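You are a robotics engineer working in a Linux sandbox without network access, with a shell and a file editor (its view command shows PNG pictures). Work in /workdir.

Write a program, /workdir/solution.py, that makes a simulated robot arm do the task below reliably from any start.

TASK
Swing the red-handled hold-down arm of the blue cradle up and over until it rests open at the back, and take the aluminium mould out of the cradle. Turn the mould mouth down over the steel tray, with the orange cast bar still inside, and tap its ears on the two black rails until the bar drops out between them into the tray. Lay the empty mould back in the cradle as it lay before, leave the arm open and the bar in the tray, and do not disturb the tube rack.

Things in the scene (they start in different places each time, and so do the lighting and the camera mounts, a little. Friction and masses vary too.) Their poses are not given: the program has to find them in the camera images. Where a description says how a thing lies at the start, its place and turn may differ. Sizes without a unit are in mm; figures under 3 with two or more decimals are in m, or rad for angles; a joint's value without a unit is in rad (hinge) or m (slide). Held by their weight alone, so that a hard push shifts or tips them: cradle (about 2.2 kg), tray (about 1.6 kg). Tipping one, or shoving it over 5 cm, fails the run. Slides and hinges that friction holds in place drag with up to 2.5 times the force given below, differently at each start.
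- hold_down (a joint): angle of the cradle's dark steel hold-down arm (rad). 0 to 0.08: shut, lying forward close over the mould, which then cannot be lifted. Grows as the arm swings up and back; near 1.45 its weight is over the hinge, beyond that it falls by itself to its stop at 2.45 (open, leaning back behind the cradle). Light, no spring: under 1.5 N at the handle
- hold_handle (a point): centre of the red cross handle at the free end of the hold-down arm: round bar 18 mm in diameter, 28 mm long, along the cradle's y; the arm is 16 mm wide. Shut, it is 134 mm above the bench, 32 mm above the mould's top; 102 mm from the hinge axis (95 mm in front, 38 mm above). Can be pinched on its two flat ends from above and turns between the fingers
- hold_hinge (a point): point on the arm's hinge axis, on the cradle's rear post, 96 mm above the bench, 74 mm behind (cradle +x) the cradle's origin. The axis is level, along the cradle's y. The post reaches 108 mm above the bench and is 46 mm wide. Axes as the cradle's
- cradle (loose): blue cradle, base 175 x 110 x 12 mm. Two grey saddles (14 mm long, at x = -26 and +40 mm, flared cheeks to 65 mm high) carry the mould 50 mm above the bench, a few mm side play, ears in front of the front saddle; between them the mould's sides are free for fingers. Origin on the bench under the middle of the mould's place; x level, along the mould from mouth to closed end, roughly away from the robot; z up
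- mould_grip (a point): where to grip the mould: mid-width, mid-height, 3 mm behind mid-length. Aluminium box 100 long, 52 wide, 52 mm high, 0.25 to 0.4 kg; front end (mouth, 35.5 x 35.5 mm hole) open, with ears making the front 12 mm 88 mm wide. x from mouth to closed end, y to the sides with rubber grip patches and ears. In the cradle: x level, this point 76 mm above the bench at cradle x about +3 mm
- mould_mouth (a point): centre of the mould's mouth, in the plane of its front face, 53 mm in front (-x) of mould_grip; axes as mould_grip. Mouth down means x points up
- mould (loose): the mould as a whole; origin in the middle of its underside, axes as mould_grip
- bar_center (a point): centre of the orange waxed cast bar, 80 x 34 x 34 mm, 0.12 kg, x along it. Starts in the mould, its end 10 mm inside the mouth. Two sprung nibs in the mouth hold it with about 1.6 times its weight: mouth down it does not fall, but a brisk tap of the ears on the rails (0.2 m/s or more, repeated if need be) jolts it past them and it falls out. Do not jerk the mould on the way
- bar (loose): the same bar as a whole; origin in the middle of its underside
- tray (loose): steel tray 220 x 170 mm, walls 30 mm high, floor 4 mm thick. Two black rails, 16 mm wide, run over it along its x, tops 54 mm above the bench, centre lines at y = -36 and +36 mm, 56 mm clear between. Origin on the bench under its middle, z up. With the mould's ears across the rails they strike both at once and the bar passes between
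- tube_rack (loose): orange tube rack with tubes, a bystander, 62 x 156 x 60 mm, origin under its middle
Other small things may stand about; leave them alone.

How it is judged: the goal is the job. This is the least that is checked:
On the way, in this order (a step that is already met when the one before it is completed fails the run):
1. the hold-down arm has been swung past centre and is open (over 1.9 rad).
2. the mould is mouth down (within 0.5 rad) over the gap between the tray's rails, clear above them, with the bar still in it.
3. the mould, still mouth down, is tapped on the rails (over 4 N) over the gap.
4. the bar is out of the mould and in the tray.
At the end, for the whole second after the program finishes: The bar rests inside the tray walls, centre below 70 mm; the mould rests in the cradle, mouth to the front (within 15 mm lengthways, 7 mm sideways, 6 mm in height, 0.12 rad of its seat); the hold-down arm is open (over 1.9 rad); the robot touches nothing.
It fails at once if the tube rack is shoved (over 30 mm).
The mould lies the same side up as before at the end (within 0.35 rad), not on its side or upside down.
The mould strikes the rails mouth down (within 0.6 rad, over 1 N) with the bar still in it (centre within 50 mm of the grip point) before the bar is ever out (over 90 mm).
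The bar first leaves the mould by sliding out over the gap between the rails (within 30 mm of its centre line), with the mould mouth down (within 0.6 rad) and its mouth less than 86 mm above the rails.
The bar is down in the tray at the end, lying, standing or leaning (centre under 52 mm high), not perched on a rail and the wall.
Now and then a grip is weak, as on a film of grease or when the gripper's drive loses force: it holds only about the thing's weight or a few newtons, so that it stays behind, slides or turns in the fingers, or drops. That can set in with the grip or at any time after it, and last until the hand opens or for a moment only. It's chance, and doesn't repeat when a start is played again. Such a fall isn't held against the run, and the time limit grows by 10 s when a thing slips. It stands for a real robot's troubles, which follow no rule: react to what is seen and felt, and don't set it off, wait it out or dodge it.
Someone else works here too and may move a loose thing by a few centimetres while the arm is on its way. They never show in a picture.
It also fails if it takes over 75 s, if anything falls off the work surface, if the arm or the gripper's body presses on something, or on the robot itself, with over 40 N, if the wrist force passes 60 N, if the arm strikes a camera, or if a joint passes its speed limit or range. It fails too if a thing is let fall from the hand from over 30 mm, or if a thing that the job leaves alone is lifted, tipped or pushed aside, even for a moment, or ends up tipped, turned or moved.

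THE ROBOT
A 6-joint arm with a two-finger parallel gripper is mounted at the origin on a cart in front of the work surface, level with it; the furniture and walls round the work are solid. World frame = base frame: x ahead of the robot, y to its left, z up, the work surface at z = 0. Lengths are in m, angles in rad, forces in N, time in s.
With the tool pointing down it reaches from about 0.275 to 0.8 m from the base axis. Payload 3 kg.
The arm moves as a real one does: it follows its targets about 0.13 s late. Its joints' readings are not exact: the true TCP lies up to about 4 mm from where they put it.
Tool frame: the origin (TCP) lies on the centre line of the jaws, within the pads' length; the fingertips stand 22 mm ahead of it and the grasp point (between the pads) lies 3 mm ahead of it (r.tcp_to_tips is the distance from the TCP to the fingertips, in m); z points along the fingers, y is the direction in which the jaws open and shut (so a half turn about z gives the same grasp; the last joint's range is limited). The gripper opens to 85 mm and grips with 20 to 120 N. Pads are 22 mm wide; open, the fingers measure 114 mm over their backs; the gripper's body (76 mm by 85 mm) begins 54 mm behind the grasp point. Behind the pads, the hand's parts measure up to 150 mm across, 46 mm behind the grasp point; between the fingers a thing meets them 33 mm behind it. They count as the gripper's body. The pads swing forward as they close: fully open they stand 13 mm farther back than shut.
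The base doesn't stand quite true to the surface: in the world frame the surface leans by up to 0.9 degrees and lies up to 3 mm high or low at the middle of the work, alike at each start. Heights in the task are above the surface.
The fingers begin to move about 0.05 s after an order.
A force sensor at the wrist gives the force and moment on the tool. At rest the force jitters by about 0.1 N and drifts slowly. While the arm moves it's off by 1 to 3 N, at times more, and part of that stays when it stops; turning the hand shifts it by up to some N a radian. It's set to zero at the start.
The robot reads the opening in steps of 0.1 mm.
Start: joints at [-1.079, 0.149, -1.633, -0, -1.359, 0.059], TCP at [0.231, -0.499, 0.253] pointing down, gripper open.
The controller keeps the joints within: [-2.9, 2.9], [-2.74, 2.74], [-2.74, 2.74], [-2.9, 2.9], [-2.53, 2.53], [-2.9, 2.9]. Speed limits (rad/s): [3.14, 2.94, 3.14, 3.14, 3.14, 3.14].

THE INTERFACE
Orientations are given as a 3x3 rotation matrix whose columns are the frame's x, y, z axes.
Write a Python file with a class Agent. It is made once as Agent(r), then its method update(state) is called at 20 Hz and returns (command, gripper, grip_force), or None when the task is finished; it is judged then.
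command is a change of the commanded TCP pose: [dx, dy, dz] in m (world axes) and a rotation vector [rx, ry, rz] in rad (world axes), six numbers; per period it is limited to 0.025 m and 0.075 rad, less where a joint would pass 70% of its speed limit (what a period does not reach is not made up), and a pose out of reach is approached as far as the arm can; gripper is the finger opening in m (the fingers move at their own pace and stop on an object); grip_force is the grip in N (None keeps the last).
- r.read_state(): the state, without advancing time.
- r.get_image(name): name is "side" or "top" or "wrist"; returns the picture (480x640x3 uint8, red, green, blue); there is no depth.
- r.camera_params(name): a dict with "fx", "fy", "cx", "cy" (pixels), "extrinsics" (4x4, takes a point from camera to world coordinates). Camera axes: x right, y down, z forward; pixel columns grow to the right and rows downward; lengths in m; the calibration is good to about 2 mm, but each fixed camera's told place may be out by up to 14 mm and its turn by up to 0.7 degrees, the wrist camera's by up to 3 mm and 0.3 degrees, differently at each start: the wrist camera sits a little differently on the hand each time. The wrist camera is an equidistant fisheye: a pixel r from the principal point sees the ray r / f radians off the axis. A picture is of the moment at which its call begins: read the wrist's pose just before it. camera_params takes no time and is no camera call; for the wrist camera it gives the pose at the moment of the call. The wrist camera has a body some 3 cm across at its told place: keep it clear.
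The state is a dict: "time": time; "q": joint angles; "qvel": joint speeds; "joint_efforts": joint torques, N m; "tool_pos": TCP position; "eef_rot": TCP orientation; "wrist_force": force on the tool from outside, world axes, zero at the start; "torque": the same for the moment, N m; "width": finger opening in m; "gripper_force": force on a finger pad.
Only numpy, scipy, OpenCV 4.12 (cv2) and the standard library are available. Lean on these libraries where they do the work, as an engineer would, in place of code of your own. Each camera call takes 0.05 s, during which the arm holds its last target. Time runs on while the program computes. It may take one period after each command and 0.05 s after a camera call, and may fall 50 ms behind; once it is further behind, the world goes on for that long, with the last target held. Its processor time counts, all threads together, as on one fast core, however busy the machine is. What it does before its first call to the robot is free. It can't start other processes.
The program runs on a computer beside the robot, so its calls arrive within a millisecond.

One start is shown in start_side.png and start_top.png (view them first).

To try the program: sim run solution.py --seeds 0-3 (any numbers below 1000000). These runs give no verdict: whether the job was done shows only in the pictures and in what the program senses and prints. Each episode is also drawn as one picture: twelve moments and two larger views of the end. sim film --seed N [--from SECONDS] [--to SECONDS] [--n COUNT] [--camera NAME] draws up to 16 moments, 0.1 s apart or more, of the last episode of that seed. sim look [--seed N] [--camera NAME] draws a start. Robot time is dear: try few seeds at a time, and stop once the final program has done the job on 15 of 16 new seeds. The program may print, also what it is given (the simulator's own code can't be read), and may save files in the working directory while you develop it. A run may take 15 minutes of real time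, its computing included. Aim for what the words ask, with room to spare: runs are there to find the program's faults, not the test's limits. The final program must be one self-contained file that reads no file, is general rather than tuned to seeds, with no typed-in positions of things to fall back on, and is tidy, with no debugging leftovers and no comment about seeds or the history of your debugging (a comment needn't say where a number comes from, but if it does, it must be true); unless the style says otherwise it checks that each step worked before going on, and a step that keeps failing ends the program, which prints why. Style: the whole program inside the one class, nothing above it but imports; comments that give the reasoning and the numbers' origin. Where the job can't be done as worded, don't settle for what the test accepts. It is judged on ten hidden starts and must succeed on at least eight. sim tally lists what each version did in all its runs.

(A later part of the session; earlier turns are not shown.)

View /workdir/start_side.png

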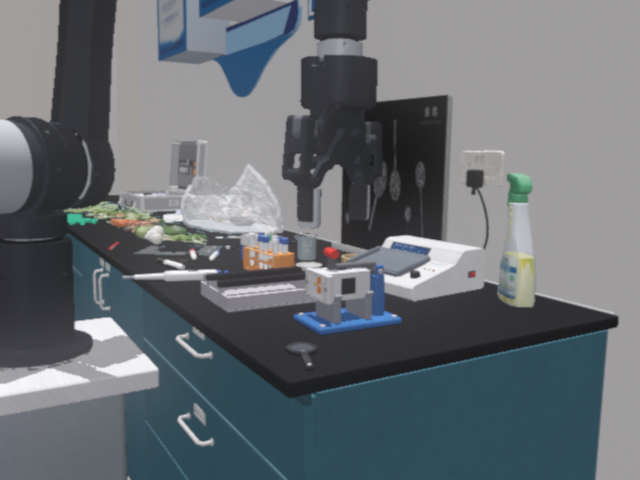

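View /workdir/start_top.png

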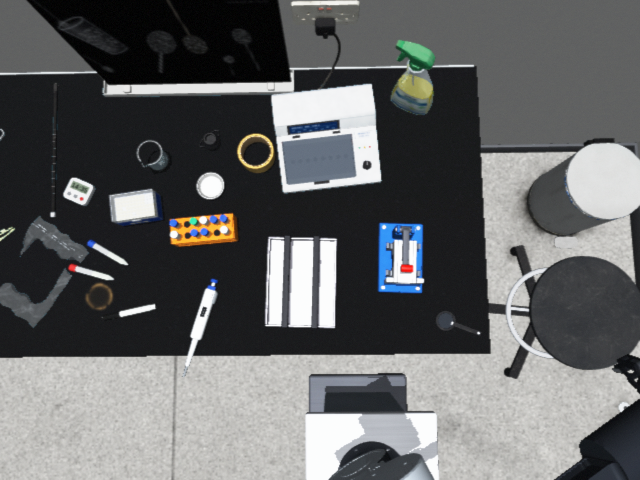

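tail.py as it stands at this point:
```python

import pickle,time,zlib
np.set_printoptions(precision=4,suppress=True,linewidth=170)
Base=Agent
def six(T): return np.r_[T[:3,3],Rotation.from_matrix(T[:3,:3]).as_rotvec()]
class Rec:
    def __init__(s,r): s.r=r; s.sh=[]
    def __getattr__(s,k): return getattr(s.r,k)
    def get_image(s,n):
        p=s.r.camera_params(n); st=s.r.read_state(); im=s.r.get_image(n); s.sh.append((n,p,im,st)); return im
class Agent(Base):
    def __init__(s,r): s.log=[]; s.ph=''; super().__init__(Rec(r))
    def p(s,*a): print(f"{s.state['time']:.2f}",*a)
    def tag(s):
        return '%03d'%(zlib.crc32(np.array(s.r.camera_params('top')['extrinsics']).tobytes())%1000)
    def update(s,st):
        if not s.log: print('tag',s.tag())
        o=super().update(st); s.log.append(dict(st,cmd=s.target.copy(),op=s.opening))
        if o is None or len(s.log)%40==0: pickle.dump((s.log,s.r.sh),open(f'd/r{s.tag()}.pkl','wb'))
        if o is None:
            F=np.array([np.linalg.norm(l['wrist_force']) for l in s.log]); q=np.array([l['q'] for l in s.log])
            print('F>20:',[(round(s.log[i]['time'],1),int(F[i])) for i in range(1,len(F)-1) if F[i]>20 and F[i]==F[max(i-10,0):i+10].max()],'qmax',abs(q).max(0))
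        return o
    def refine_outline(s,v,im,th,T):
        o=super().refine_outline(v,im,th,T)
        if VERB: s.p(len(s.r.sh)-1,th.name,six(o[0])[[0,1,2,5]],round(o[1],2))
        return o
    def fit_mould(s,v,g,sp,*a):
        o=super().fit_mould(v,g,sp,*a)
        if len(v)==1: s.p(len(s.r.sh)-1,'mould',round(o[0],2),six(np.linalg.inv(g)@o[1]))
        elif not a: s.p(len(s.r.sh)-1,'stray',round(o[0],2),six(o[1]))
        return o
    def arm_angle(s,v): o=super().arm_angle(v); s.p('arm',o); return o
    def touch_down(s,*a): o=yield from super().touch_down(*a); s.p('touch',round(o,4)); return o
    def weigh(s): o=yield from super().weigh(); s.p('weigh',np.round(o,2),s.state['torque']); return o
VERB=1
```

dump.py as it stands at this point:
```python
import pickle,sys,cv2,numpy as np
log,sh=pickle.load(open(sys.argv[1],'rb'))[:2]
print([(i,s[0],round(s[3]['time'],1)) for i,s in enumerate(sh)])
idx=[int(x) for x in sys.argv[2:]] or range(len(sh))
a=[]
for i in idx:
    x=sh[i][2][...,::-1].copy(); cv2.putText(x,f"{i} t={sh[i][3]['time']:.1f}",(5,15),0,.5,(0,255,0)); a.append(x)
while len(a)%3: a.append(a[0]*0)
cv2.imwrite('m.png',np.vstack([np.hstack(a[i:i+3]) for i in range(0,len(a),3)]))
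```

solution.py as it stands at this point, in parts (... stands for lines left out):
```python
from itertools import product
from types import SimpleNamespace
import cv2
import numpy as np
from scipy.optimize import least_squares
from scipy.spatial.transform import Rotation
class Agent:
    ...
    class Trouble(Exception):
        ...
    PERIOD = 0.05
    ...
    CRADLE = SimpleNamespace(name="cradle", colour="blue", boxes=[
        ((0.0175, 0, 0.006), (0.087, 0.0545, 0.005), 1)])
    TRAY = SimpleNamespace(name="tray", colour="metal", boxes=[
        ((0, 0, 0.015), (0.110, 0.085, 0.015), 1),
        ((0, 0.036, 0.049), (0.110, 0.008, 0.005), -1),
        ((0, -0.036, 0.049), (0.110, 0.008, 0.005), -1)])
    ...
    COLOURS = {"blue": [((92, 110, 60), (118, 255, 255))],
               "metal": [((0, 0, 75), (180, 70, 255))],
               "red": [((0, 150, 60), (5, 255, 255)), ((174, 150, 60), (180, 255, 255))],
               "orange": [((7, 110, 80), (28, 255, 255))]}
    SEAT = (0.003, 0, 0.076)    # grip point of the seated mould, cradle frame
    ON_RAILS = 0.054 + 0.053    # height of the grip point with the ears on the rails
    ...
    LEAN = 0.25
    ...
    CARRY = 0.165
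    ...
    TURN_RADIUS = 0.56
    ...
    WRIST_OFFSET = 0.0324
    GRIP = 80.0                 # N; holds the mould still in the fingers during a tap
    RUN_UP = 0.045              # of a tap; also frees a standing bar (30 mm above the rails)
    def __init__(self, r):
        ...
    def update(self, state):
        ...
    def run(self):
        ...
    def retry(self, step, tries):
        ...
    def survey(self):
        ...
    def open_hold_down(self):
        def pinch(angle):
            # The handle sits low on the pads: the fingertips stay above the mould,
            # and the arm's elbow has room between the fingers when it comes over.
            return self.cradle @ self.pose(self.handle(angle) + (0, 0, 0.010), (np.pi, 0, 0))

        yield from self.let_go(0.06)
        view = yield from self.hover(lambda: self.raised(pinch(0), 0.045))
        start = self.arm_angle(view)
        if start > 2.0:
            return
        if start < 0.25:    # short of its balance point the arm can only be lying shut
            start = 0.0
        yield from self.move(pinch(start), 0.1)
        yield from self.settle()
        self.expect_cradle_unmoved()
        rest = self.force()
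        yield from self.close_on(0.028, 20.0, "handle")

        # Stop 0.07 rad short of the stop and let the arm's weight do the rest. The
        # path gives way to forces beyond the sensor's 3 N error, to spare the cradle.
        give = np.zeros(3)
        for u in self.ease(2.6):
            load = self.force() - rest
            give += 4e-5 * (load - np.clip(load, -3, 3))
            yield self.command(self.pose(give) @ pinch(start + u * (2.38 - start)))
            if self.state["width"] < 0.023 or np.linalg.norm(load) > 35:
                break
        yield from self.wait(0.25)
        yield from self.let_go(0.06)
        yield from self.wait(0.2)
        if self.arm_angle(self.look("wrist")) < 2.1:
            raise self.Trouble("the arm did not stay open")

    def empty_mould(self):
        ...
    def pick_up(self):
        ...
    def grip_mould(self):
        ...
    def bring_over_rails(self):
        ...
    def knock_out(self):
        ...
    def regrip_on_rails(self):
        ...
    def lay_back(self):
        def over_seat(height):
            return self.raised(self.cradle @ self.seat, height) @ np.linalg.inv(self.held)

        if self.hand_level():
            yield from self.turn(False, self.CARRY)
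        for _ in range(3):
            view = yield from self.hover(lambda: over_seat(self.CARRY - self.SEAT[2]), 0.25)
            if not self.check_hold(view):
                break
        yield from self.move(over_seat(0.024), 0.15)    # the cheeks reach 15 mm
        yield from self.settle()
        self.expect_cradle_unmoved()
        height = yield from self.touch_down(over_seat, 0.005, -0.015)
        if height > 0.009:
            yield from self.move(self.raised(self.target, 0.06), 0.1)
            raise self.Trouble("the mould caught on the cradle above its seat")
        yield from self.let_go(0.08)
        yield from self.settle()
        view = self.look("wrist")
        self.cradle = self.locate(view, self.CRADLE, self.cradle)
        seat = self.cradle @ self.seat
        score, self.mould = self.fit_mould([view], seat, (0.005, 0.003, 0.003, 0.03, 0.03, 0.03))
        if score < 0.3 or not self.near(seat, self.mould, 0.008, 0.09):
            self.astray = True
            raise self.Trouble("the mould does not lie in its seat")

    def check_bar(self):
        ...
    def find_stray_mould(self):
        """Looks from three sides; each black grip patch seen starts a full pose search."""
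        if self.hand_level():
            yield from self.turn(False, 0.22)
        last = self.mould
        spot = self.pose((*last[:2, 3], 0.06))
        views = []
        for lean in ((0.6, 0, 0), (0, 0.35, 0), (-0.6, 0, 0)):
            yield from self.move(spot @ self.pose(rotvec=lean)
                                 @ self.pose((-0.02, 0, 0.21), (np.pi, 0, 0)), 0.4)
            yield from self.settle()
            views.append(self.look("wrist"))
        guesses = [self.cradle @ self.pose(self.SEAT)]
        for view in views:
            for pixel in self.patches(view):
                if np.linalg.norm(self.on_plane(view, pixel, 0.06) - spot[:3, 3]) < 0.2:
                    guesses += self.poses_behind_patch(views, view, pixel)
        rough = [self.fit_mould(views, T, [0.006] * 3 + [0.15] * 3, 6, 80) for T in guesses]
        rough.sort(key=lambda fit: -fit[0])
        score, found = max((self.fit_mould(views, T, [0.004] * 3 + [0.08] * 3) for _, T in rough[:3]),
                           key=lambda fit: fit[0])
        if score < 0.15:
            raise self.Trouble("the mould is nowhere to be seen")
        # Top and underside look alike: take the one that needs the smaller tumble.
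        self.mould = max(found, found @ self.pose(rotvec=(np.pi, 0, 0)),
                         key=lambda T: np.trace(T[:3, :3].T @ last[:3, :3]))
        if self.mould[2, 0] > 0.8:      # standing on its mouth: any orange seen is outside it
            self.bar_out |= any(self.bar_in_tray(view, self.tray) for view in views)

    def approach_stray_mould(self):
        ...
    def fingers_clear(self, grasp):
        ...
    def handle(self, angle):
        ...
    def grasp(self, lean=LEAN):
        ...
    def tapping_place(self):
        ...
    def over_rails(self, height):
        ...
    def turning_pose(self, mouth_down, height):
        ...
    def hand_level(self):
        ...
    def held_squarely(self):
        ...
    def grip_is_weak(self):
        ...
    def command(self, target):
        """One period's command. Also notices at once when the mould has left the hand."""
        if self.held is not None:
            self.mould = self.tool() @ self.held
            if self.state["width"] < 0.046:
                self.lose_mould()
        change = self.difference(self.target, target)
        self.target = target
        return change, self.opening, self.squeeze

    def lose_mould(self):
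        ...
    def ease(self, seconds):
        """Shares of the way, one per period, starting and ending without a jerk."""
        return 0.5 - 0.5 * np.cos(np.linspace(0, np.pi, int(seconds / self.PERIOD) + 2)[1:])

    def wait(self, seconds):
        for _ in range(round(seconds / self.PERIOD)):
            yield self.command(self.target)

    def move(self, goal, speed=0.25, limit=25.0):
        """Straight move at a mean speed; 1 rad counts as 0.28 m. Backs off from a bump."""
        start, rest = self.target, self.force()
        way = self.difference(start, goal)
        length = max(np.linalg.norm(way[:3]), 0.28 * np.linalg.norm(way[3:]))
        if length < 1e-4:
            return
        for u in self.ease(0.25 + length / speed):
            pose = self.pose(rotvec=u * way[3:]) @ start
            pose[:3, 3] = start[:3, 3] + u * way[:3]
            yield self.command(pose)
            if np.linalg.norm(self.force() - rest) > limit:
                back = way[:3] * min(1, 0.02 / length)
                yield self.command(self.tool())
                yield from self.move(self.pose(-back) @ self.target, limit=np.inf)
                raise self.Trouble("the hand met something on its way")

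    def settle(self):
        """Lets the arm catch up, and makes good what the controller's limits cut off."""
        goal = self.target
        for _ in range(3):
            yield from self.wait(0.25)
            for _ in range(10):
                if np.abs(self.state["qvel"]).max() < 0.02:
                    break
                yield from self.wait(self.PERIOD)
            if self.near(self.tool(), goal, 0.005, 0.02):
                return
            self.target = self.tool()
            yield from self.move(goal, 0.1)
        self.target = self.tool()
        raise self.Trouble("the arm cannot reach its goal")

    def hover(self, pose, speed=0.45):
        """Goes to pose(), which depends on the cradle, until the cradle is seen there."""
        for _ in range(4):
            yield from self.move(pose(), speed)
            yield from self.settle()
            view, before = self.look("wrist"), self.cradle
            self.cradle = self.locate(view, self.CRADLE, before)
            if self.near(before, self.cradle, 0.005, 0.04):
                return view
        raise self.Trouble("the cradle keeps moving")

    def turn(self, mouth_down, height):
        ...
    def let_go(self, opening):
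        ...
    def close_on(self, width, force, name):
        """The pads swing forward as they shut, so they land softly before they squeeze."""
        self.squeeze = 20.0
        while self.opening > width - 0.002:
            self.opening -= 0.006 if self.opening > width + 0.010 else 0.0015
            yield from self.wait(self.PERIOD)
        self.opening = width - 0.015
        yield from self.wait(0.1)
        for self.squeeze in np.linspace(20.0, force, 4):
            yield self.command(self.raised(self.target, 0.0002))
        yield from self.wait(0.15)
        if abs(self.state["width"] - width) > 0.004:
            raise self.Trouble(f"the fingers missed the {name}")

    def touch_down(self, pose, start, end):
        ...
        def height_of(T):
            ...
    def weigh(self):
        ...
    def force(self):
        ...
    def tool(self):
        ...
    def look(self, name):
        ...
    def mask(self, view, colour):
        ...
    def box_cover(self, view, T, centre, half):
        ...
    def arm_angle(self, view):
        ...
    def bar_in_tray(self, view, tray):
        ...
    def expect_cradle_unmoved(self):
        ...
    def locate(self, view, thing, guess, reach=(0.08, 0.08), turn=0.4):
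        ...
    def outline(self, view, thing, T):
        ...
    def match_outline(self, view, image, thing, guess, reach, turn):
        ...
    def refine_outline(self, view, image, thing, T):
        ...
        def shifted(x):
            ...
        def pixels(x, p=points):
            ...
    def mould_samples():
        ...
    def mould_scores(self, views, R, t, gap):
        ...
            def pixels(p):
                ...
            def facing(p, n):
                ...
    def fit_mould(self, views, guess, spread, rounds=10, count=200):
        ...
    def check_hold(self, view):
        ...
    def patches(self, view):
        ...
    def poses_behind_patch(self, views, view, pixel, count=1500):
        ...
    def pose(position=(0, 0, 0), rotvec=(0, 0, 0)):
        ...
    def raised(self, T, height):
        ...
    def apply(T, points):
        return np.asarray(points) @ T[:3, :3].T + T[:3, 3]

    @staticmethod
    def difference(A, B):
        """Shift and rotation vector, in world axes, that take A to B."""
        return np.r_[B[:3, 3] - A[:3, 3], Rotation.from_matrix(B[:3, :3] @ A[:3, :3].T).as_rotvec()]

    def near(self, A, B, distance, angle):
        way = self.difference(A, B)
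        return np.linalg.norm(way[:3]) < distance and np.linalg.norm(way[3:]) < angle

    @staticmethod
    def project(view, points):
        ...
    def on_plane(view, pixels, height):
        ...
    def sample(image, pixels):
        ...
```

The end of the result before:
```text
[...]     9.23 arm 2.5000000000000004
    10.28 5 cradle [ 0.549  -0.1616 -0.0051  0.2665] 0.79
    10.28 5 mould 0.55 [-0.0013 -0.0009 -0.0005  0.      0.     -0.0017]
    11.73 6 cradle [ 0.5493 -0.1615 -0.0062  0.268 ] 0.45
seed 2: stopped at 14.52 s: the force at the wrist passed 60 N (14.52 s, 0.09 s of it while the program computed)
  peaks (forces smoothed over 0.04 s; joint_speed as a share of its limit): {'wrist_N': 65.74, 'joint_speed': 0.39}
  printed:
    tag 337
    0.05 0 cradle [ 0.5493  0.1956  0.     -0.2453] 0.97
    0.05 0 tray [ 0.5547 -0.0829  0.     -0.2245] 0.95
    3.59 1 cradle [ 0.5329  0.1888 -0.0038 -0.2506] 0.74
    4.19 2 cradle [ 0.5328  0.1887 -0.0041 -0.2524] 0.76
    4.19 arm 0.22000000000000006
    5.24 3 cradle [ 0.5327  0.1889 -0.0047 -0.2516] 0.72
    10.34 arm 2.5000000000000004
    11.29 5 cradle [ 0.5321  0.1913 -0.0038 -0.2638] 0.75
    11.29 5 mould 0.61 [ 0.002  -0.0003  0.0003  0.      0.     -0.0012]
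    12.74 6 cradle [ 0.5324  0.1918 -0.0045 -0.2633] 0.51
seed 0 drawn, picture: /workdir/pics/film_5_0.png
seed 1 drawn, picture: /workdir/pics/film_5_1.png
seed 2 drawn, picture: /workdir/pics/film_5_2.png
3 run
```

```bash
cd /workdir; cat > tr.py <<'E'
import pickle,numpy as np,sys
np.set_printoptions(precision=1,suppress=True,linewidth=170)
log,sh=pickle.load(open(f'd/r{sys.argv[1]}.pkl','rb'))
for s in log[::int(sys.argv[4]) if len(sys.argv)>4 else 1]:
    t=s['time']
    if float(sys.argv[2])<t<float(sys.argv[3]): print(round(t,2),s['cmd'][:3,3]*1e3,s['tool_pos']*1e3,s['wrist_force'],s['torque'],round(s['op']*1e3,1),round(s['width']*1e3,1),round(s['gripper_force']))
E
python3 tr.py 826 5 15 2; python3 tr.py 075 11.8 15;  sim film --seed 1 --from 12.4 --to 13.44 --n 8 --camera wrist
```

```text
5.06 [455.3 199.9 141.9] [456.6 200.8 142. ] [-5.3 -1.2 -0.3] [-0.   0.2  0. ] 60.0 60.0 0
5.16 [455.3 199.9 141.9] [456.7 200.8 142. ] [-5.6 -1.3 -0.2] [-0.   0.2  0.1] 54.0 60.0 0
5.31 [455.3 199.9 141.9] [456.7 200.9 141.9] [-5.4 -1.2 -0.2] [-0.   0.2  0. ] 42.0 54.8 0
5.41 [455.3 199.9 141.9] [456.7 200.9 141.9] [-5.4 -1.1 -0.2] [-0.1  0.2  0. ] 34.5 42.8 0
5.51 [455.3 199.9 141.9] [456.7 200.9 142. ] [-5.4 -1.2 -0. ] [-0.   0.2  0. ] 31.5 34.6 0
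5.61 [455.3 199.9 141.9] [456.7 200.8 142. ] [-6.1 -3.   2.6] [-0.5  0.3  0. ] 28.5 31.6 1
5.71 [455.3 199.9 141.9] [456.7 200.9 142. ] [-5.9 -3.2  2.5] [-0.5  0.3  0. ] 25.5 28.6 1
5.81 [455.3 199.9 141.9] [456.7 200.8 142. ] [-8.9 -6.   8.4] [-1.   0.8 -0.1] 13.0 27.6 20
5.91 [455.3 199.9 142.3] [456.7 200.8 142. ] [-9.  -6.1  8.4] [-1.   0.8 -0.2] 13.0 27.6 20
6.01 [455.3 199.9 142.7] [456.7 200.8 142. ] [-9.  -6.1  8.5] [-1.   0.8 -0.2] 13.0 27.6 20
6.11 [455.3 199.9 142.7] [456.7 200.8 142. ] [-9.  -6.2  8.5] [-1.   0.9 -0.1] 13.0 27.6 20
6.21 [455.3 199.8 142.3] [456.7 200.8 142. ] [-9.  -6.2  8.4] [-1.   0.8 -0.1] 13.0 27.6 20
6.31 [455.9 199.4 144.3] [456.7 200.8 142. ] [-9.  -6.2  8.4] [-1.   0.9 -0.1] 13.0 27.6 20
6.41 [457.2 198.9 147.9] [456.7 200.8 142. ] [-9.  -6.1  8.4] [-1.   0.8 -0.2] 13.0 27.6 20
6.51 [459.3 198.2 152.7] [456.6 200.7 142. ] [-2.2 -4.3  5.5] [-0.6 -0.5 -0.2] 13.0 27.6 20
6.61 [462.6 197.2 158.4] [456.4 200.6 143.2] [-1.  -2.6 -4.5] [-0.1 -0.6 -0.1] 13.0 27.5 20
6.71 [466.9 195.9 164.9] [457.6 200.4 148.4] [-2.5 -4.  -4.9] [-0.4 -0.1 -0.1] 13.0 27.5 20
6.81 [472.4 194.2 172.3] [461.6 199.1 155.9] [-9.2 -3.1 -1.9] [-0.1  1.  -0.1] 13.0 27.5 21
6.91 [479.4 192.1 180. ] [467.3 197.3 164.5] [-9.8 -4.6 -1.3] [-0.6  1.  -0.1] 13.0 27.5 20
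7.01 [488.  189.3 187.2] [474.9 195.4 174.4] [-3.5 -5.6 -7.1] [-0.7 -0.  -0.1] 13.0 27.5 20
7.11 [498.2 186.2 193.8] [483.6 193.2 184.4] [-3.2 -1.9 -7.3] [-0.2 -0.  -0. ] 13.0 27.5 20
7.21 [509.7 182.7 199.4] [492.6 190.4 191.4] [-6.3  1.7 -3.1] [ 0.5  0.5 -0. ] 13.0 27.5 21
7.31 [522.4 178.9 203.7] [502.9 187.3 197.4] [-6.8  0.9 -2.4] [ 0.4  0.7 -0. ] 13.0 27.5 21
7.41 [535.8 174.8 206.2] [514.6 183.7 202.6] [-6.7  1.2 -3.7] [ 0.4  0.6 -0. ] 13.0 27.5 20
7.51 [549.6 170.6 206.6] [527.4 179.8 206.4] [-6.8  1.5 -4.3] [ 0.5  0.6 -0. ] 13.0 27.5 20
7.61 [563.2 166.5 205.1] [540.8 175.7 208.5] [-7.3  1.  -3.4] [ 0.5  0.7 -0.1] 13.0 27.5 20
7.71 [576.3 162.5 201.7] [554.6 171.5 208.7] [-7.7  1.3 -1.6] [ 0.4  0.8 -0. ] 13.0 27.5 20
7.81 [588.5 158.8 196.6] [568.2 167.4 207. ] [-7.   0.8 -0.2] [ 0.4  0.8 -0. ] 13.0 27.5 21
7.91 [599.3 155.6 190.2] [581.1 163.4 203.5] [-6.4  2.7  2.3] [ 0.6  0.6 -0. ] 13.0 27.5 21
8.01 [608.7 152.8 183.1] [592.4 159.8 198.7] [-4.8  2.6  4.4] [ 0.9  0.2 -0.1] 13.0 27.5 21
8.11 [616.6 150.5 175.8] [603.  156.5 192.5] [-3.   1.1  7.1] [ 0.5 -0.  -0.1] 13.0 27.5 22
8.21 [622.9 148.5 168.6] [612.4 153.6 185.2] [-2.7  2.   7.2] [ 0.6 -0.2 -0.1] 13.0 27.5 22
8.31 [627.9 147.1 161.8] [620.1 151.3 177.8] [-1.4  1.   6.4] [ 0.5 -0.3 -0.1] 13.0 27.5 22
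8.41 [631.7 145.9 155.8] [626.2 149.3 170.6] [-0.9  0.6  6.1] [ 0.5 -0.4 -0.1] 13.0 27.5 22
8.51 [634.4 145.2 150.8] [631.  147.8 163.9] [-0.4  1.2  5.4] [ 0.4 -0.5 -0.1] 13.0 27.5 22
8.61 [636.3 144.6 147.2] [634.5 146.6 158. ] [-0.2 -0.5  4.5] [ 0.3 -0.5 -0.1] 13.0 27.5 22
8.71 [637.5 144.4 145. ] [637.1 145.8 153.2] [-0.2 -0.5  5. ] [ 0.3 -0.5 -0.1] 13.0 27.5 22
8.81 [638.  144.3 144.3] [638.7 145.3 149.8] [-0.1 -0.   4. ] [ 0.3 -0.5 -0.1] 13.0 27.5 23
8.91 [638.  144.3 144.3] [639.6 145.  147.8] [-0.6 -0.1  4. ] [ 0.3 -0.5 -0.1] 13.0 27.5 23
9.01 [638.  144.3 144.3] [640.  144.9 146.9] [-1.5 -1.3  3.9] [ 0.  -0.3 -0.1] 13.0 27.5 22
9.11 [638.  144.3 144.3] [640.2 144.9 146.6] [-2.7 -2.7  3.6] [-0.2 -0.1 -0.1] 60.0 27.5 22
9.21 [638.  144.3 144.3] [640.2 145.  146.2] [-5.5 -1.4  0.4] [-0.1  0.2  0. ] 60.0 33.4 0
9.31 [638.  144.3 144.3] [640.1 145.  145.8] [-5.7 -1.3  0.3] [-0.   0.2  0. ] 60.0 48.1 0
9.41 [638.  144.3 144.3] [640.6 145.1 145.8] [-5.4 -1.2  0.2] [-0.   0.2  0. ] 60.0 59.9 0
9.51 [638.  144.3 148.3] [640.7 145.1 145.8] [-5.3 -1.2 -0. ] [-0.   0.2  0. ] 60.0 60.0 0
9.61 [638.  144.3 159.1] [640.7 145.1 145.8] [-5.3 -1.3  0. ] [-0.   0.2  0. ] 60.0 60.0 0
9.71 [638.  144.3 173.3] [639.2 144.7 145.9] [-5.1 -1.2 -1.2] [-0.   0.2  0. ] 60.0 60.0 0
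9.81 [638.  144.3 186.3] [635.8 143.8 153.6] [-5.7 -1.5 -1.2] [-0.1  0.2  0. ] 60.0 60.0 0
9.91 [638.  144.3 194. ] [637.8 144.3 171.3] [-5.5 -0.6 -0.3] [-0.   0.2  0. ] 60.0 60.0 0
10.01 [638.  144.3 195. ] [639.6 144.8 187. ] [-5.8 -0.5 -0.2] [-0.1  0.2  0. ] 60.0 60.0 0
10.11 [638.  144.3 195. ] [639.9 145.  194.2] [-5.1 -1.1  0.7] [-0.   0.2  0. ] 60.0 60.0 0
10.21 [635.7 145.  194.7] [639.5 145.2 194.9] [-5.1 -1.  -0.1] [-0.   0.2  0. ] 80.0 60.0 0
10.36 [618.  150.3 192.5] [639.1 145.1 194.9] [-4.9 -1.2 -0.2] [-0.   0.2  0. ] 80.0 65.8 0
10.46 [586.7 159.9 188.5] [635.3 145.9 196.3] [-3.2 -1.6  0.3] [-0.1  0.   0. ] 80.0 79.1 0
10.56 [548.9 171.4 183.7] [614.6 151.  193.3] [-3.6 -1.7  0.4] [-0.1  0.1  0. ] 80.0 80.0 0
10.66 [513.3 182.2 179.1] [582.  160.7 188.8] [-3.9 -2.5  1.1] [-0.1  0.1  0. ] 80.0 80.0 0
10.76 [488.1 189.9 175.9] [545.5 172.2 184.4] [-6.4 -2.   2. ] [-0.1  0.1  0.1] 80.0 80.0 0
10.86 [479.  192.7 174.8] [512.8 182.5 180.7] [-6.8 -1.7  0.5] [-0.   0.1  0. ] 80.0 80.0 0
10.96 [479.  192.7 174.8] [491.6 189.2 178.4] [-5.5 -0.8  0.6] [-0.1  0.1  0. ] 80.0 80.0 0
11.06 [479.  192.7 174.8] [484.2 191.9 177.3] [-5.4 -1.1  1.3] [-0.1  0.1  0.1] 80.0 80.0 0
11.16 [479.  192.7 174.3] [482.9 192.8 176.6] [-5.6 -1.1  1. ] [-0.1  0.   0.1] 80.0 80.0 0
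11.31 [479.  192.8 170.8] [481.7 193.4 175.9] [-5.5 -1.4  1.1] [-0.1  0.   0.1] 80.0 80.0 0
11.41 [479.1 193.  164. ] [480.6 193.4 175. ] [-5.1 -1.5  1. ] [-0.1  0.   0.1] 80.0 80.0 0
11.51 [479.2 193.3 154.5] [479.6 193.5 172.7] [-5.5 -1.3  1.3] [-0.1  0.1  0. ] 80.0 80.0 0
11.61 [479.4 193.6 142.9] [480.7 194.2 165.2] [-5.6 -1.4  2. ] [-0.1  0.   0. ] 80.0 80.0 0
11.71 [479.6 193.9 130.2] [480.7 194.4 153.5] [-5.2 -1.4  1.8] [-0.1  0.   0. ] 80.0 80.0 0
11.81 [479.7 194.3 117.2] [480.6 194.7 140.4] [-5.5 -1.4  1.6] [-0.1  0.   0.1] 80.0 80.0 0
11.91 [479.9 194.6 104.9] [480.8 195.  126.9] [-4.5 -1.2  1.8] [-0.1  0.   0.1] 80.0 80.0 0
12.01 [480.  194.9  94.3] [480.9 195.4 113.9] [-5.3 -1.6  0.7] [-0.1  0.   0.1] 80.0 80.0 0
12.11 [480.2 195.2  86.1] [481.1 195.7 102. ] [-5.  -1.2  1.3] [-0.1  0.   0.1] 80.0 80.0 0
12.21 [480.2 195.3  80.9] [481.2 196.   91.9] [-5.2 -1.5  1.5] [-0.1  0.   0.1] 80.0 80.0 0
12.31 [480.2 195.4  79.1] [481.3 196.2  84.5] [-5.2 -1.   1.2] [-0.1  0.   0. ] 80.0 80.0 0
11.83 [ 551.6 -161.8   76.3] [ 553.5 -161.3   76.1] [ 2.   5.7 -1.2] [ 0.1 -0.1  0.1] 68.0 80.0 0
11.88 [ 551.6 -161.8   76.3] [ 553.5 -161.3   76.1] [ 2.   5.8 -1.4] [ 0.1 -0.2  0.1] 62.0 74.8 0
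11.93 [ 551.6 -161.8   76.3] [ 553.5 -161.3   76.1] [ 2.   5.7 -1.3] [ 0.1 -0.2  0.1] 60.5 68.9 0
11.98 [ 551.6 -161.8   76.3] [ 553.5 -161.3   76.1] [ 2.1  5.6 -1.4] [ 0.1 -0.1  0.1] 59.0 62.8 0
12.03 [ 551.6 -161.8   76.3] [ 553.5 -161.3   76.1] [ 2.1  5.7 -1.1] [ 0.1 -0.1  0.1] 57.5 60.6 0
12.08 [ 551.6 -161.8   76.3] [ 553.5 -161.3   76.1] [ 2.1  5.6 -1.2] [ 0.1 -0.2  0.1] 56.0 59.1 0
12.13 [ 551.6 -161.8   76.3] [ 553.5 -161.4   76.2] [2.5 4.4 0. ] [-0.1 -0.2  0.1] 54.5 57.5 1
12.18 [ 551.6 -161.8   76.3] [ 553.5 -161.4   76.2] [ 2.4  5.  -1.1] [-0.  -0.2  0.1] 53.0 56.1 0
12.23 [ 551.6 -161.8   76.3] [ 553.5 -161.5   76.2] [ 2.   5.3 -0.8] [-0.  -0.2  0.1] 51.5 54.6 0
12.28 [ 551.6 -161.8   76.3] [ 553.5 -161.5   76.2] [ 2.   5.2 -0.9] [-0.  -0.2  0.1] 50.0 53.0 0
12.33 [ 551.6 -161.8   76.3] [ 553.6 -161.5   76.3] [ 3.2  4.2 10.4] [-0.   0.2  0.1] 37.0 51.9 18
12.38 [ 551.6 -161.8   76.3] [ 553.6 -161.5   76.3] [ 3.1  4.6 10.2] [0.1 0.2 0.1] 37.0 51.9 19
12.43 [ 551.6 -161.8   76.5] [ 553.6 -161.5   76.3] [ 2.9  4.1 10.1] [-0.1  0.2  0.1] 37.0 51.9 19
12.48 [ 551.6 -161.8   76.7] [ 553.6 -161.5   76.3] [ 2.9  4.3 10.1] [-0.   0.2  0.1] 37.0 51.9 19
picture: /workdir/pics/part_1_1.png
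```

```bash
cd /workdir; cat > ed.py <<'E'
def ed(pairs,f='solution.py'):
    s=open(f).read()
    for a,b in pairs:
        assert s.count(a)==1,(s.count(a),a)
        s=s.replace(a,b)
    open(f,'w').write(s)
def load(tag):
    import pickle
    log,sh=[],[]
    with open(f'd/r{tag}.pkl','rb') as f:
        try:
            while 1:
                o=pickle.load(f); (log if isinstance(o,dict) else sh).append(o)
        except Exception: pass
    return log,sh
E
python3 - <<'E'
from ed import ed
ed([('''    def move(self, goal, speed=0.25, limit=25.0):
        """Straight move at a mean speed; 1 rad counts as 0.28 m. Backs off from a bump."""
        start, rest = self.target, self.force()
''','''    def move(self, goal, speed=0.25):
        """Straight move at a mean speed, which halts at a bump.

        1 rad counts as 0.3 m. The peak is 1.57 times the mean, so that up to
        0.28 m/s stays within the controller's limits per period.
        """
        start = self.target
        # The mould's weight and the sensor's drift account for up to 12 N.
        limit = max(28.0, np.linalg.norm(self.force()) + 10)
'''),("0.28 * np.linalg.norm(way[3:])","0.3 * np.linalg.norm(way[3:])"),
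('''            if np.linalg.norm(self.force() - rest) > limit:
                back = way[:3] * min(1, 0.02 / length)
                yield self.command(self.tool())
                yield from self.move(self.pose(-back) @ self.target, limit=np.inf)
''','''            if np.linalg.norm(self.force()) > limit:
                relieved = self.pose(1e-4 * self.force()) @ self.tool()
                for _ in range(6):
                    yield self.command(relieved)
'''),
('''        change = self.difference(self.target, target)
        self.target = target
''','''        change = self.difference(self.target, target)
        # The controller's limits are applied here, so that self.target stays true.
        change /= max(1, np.linalg.norm(change[:3]) / 0.025, np.linalg.norm(change[3:]) / 0.075)
        self.target = self.changed(self.target, change)
'''),
('''            pose = self.pose(rotvec=u * way[3:]) @ start
            pose[:3, 3] = start[:3, 3] + u * way[:3]
            yield self.command(pose)
''','''            yield self.command(self.changed(start, u * way))
'''),
('''    def near(self''','''    def changed(self, T, change):
        moved = self.pose(rotvec=change[3:]) @ T
        moved[:3, 3] = T[:3, 3] + change[:3]
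        return moved

    def near(self'''),
("def hover(self, pose, speed=0.45)","def hover(self, pose)"),("self.move(pose(), speed)","self.move(pose(), 0.28)"),
("self.SEAT[2]), 0.25)","self.SEAT[2]))"),("(np.pi, 0, 0)), 0.4)","(np.pi, 0, 0)), 0.28)"),
("if start < 0.25:    # short","if start < 0.8:     # well short"),
("4e-5 * (load - np.clip(load, -3, 3))","6e-5 * (load - np.clip(load, -2, 2))"),("sensor's 3 N error","sensor's error of some 2 N"),
("self.raised(self.target, 0.0002))","self.raised(self.target, 5e-6 * (force - 20.0)))"),
("            yield from self.wait(0.25)\n            for _ in range(10):\n                if np.abs(self.state[\"qvel\"]).max() < 0.02:","            yield from self.wait(0.25)\n            for _ in range(10):\n                if self.near(self.tool(), goal, 0.0015, 0.005) and np.abs(self.state[\"qvel\"]).max() < 0.02:"),
])
ed([("s.sh.append((n,p,im,st)); return im","s.sh.append(0); pickle.dump((n,p,im,st),s.f); return im"),
("if not s.log: print('tag',s.tag())","if not s.log: print('tag',s.tag()); s.r.f=open(f'd/r{s.tag()}.pkl','wb')"),
("if o is None or len(s.log)%40==0: pickle.dump((s.log,s.r.sh),open(f'd/r{s.tag()}.pkl','wb'))","pickle.dump(s.log[-1],s.r.f); s.r.f.flush()")],'tail.py')
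ed([("pickle.load(open(f'd/r{sys.argv[1]}.pkl','rb'))","__import__('ed').load(sys.argv[1])")],'tr.py')
ed([("pickle.load(open(sys.argv[1],'rb'))[:2]","__import__('ed').load(sys.argv[1])")],'dump.py')
E
cat solution.py tail.py > dbg.py; sim run dbg.py --seeds 1
```

```text
seed 1: ran (79.85 s, 2.1 s of it while the program computed)
  peaks (forces smoothed over 0.04 s; joint_speed as a share of its limit): {'wrist_N': 48.71, 'joint_speed': 0.61}
  printed:
    tag 075
    0.05 0 cradle [ 0.5457 -0.1444  0.      0.2685] 0.92
    0.05 0 tray [ 0.5406  0.1088  0.     -0.0475] 0.95
    2.51 1 cradle [ 0.5507 -0.1628 -0.0054  0.2658] 0.72
    3.16 2 cradle [ 0.5511 -0.1629 -0.0056  0.2649] 0.77
    3.16 arm 0.18000000000000002
    4.21 3 cradle [ 0.5511 -0.163  -0.0063  0.2647] 0.77
    9.26 arm 2.4800000000000004
    10.66 5 cradle [ 0.5489 -0.163  -0.0051  0.2672] 0.76
    10.66 5 mould 0.55 [-0.0014 -0.0008 -0.0003  0.      0.     -0.0052]
    12.11 6 cradle [ 0.549  -0.163  -0.0061  0.2688] 0.47
    14.86 7 mould 0.46 [-0.0001  0.0027  0.0005  0.      0.0153 -0.    ]
    16.51 8 tray [ 0.5461  0.0905 -0.0036 -0.0474] 0.8
    20.16 9 tray [ 0.5407  0.1083  0.     -0.0448] 0.72
    20.21 10 mould 0.39 [ 0.0036 -0.0018  0.0038  0.     -0.0108  0.    ]
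    20.21 10 mould 0.39 [ 0.0037 -0.0018  0.004   0.     -0.0102  0.    ]
    20.2 s, the mould slips; taking a new grip on the rails
    20.38 11 mould 0.38 [ 0.0002 -0.0001  0.0004  0.      0.0007 -0.    ]
    23.08 touch 0.0025
    23.08 12 mould 0.34 [-0.0031  0.0017 -0.0079  0.     -0.0515 -0.    ]
    23.08 12 mould 0.34 [ 0.0055 -0.0014 -0.004   0.      0.1975 -0.    ]
    27.09 touch 0.0303
    28.39 weigh 1.9 [-0.022   1.1607  0.0359]
    30.64 weigh 1.91 [-0.0226  1.1769  0.0286]
    30.64 13 mould 0.3 [ 0.0006  0.0015  0.0019 -0.      0.0537 -0.    ]
    30.64 13 mould 0.35 [-0.0167 -0.0008  0.0134 -0.      0.6017 -0.    ]
    32.30 touch 0.0302
    33.60 weigh 1.76 [-0.0153  1.1646  0.0213]
    35.85 weigh 1.74 [-0.0211  1.166   0.0356]
    35.85 14 mould 0.3 [0.0004 0.0015 0.0021 0.     0.0557 0.    ]
    35.85 14 mould 0.32 [ 0.0032  0.002  -0.0095 -0.     -0.1313 -0.    ]
    37.46 touch 0.0298
    38.76 weigh 1.75 [-0.0199  1.1552  0.0277]
    41.01 weigh 1.69 [-0.0326  1.1708  0.0176]
    41.01 15 mould 0.31 [ 0.0031  0.0019 -0.0096  0.     -0.1357 -0.    ]
    41.01 15 mould 0.31 [ 0.003   0.0019 -0.0102  0.     -0.14    0.    ]
    41.0 s, the mould slips; taking a new grip on the rails
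    41.21 16 mould 0.32 [-0.0001 -0.0001 -0.0001 -0.     -0.     -0.    ]
    41.21 16 mould 0.33 [ 0.0087  0.0038  0.015  -0.      0.0786 -0.    ]
    43.42 touch 0.0337
    43.42 17 mould 0.36 [-0.0027  0.0005  0.0085 -0.      0.1598  0.    ]
    43.42 17 mould 0.28 [ 0.0106  0.0009  0.0108 -0.      0.2684  0.    ]
    48.86 touch 0.0269
    50.16 weigh 1.43 [-0.0108  1.1727  0.012 ]
    52.41 weigh 1.78 [-0.0204  1.1532  0.0115]
    56.61 18 cradle [ 0.5489 -0.1632 -0.0043  0.2685] 0.87
    56.61 18 mould 0.39 [-0.0055  0.0031  0.0048 -0.     -0.076   0.    ]
    56.61 18 mould 0.48 [-0.0049  0.0032 -0.0085  0.      0.4671  0.    ]
    57.92 19 cradle [ 0.548  -0.1627 -0.0046  0.2675] 0.88
    57.92 19 mould 0.5 [0.0001 0.0002 0.0016 0.     0.0041 0.    ]
    58.9 s, empty_mould: the hand met something on its way
    59.62 20 cradle [ 0.5481 -0.1627 -0.0055  0.267 ] 0.85
    59.62 20 mould 0.47 [ 0.0001  0.     -0.0009  0.     -0.0106  0.    ]
    61.12 21 cradle [ 0.5546 -0.1611 -0.006   0.2647] 0.61
    61.82 touch 0.0104
    62.7 s, empty_mould: the mould caught on the cradle above its seat
    63.27 22 cradle [ 0.5558 -0.1612 -0.005   0.2691] 0.89
    63.87 23 cradle [ 0.5559 -0.1611 -0.0051  0.2674] 0.9
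    63.87 23 mould 0.44 [ 0.0002 -0.0004 -0.0016 -0.     -0.0153 -0.    ]
    65.37 24 cradle [ 0.5577 -0.1604 -0.0056  0.2634] 0.68
    65.72 touch 0.0256
    66.6 s, empty_mould: the mould caught on the cradle above its seat
    67.17 25 cradle [ 0.5629 -0.1594 -0.0049  0.2674] 0.89
    67.87 26 cradle [ 0.5629 -0.1595 -0.0046  0.2685] 0.83
    67.87 26 mould 0.42 [ 0.0006  0.0002 -0.0005  0.     -0.0302  0.    ]
    68.87 27 cradle [ 0.5632 -0.1597 -0.0059  0.2687] 0.86
    69.22 touch 0.0245
    70.1 s, empty_mould: the mould caught on the cradle above its seat
    70.67 28 cradle [ 0.5637 -0.1595 -0.0049  0.2684] 0.89
    70.67 28 mould 0.36 [ 0.0016 -0.0002 -0.0031 -0.     -0.0692  0.    ]
    70.67 28 mould 0.37 [ 0.0004 -0.0004 -0.0034  0.     -0.1481  0.    ]
    71.90 29 cradle [ 0.5639 -0.1594 -0.0057  0.2688] 0.85
    72.40 touch 0.0186
    73.3 s, empty_mould: the mould caught on the cradle above its seat
    73.85 30 cradle [ 0.565  -0.1592 -0.005   0.2688] 0.85
    73.85 30 mould 0.47 [-0.0031  0.0002 -0.0023 -0.      0.1264 -0.    ]
    73.85 30 mould 0.43 [-0.0072 -0.0001  0.0154  0.     -0.4061  0.    ]
    75.06 31 cradle [ 0.5648 -0.1592 -0.0048  0.2684] 0.82
    75.06 31 mould 0.49 [-0.0002  0.0004  0.008   0.      0.001   0.    ]
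    75.06 31 mould 0.47 [-0.0002 -0.0003  0.0026 -0.      0.0003  0.    ]
    75.88 32 cradle [ 0.5646 -0.159  -0.0049  0.2661] 0.88
    75.88 32 mould 0.48 [ 0.0001 -0.0001  0.0003  0.     -0.0007 -0.    ]
    77.00 33 cradle [ 0.5709 -0.1579 -0.0063  0.2687] 0.66
    77.70 touch 0.01
    78.5 s, empty_mould: the mould caught on the cradle above its seat
    Stopped: empty_mould: the mould caught on the cradle above its seat (failed 6 times)
    F>20: [(13.0, 24), (28.7, 36), (34.0, 30), (39.1, 23), (50.5, 81), (58.7, 48), (60.4, 27), (61.7, 31), (64.7, 29), (65.6, 30), (69.1, 23), (72.3, 25), (76.8, 31), (77.6, 33)] qmax [1.0791 0.6872 2.5903 1.0455 1.4828 0.8129]
seed 1 drawn, picture: /workdir/pics/film_6_1.png
1 run
```

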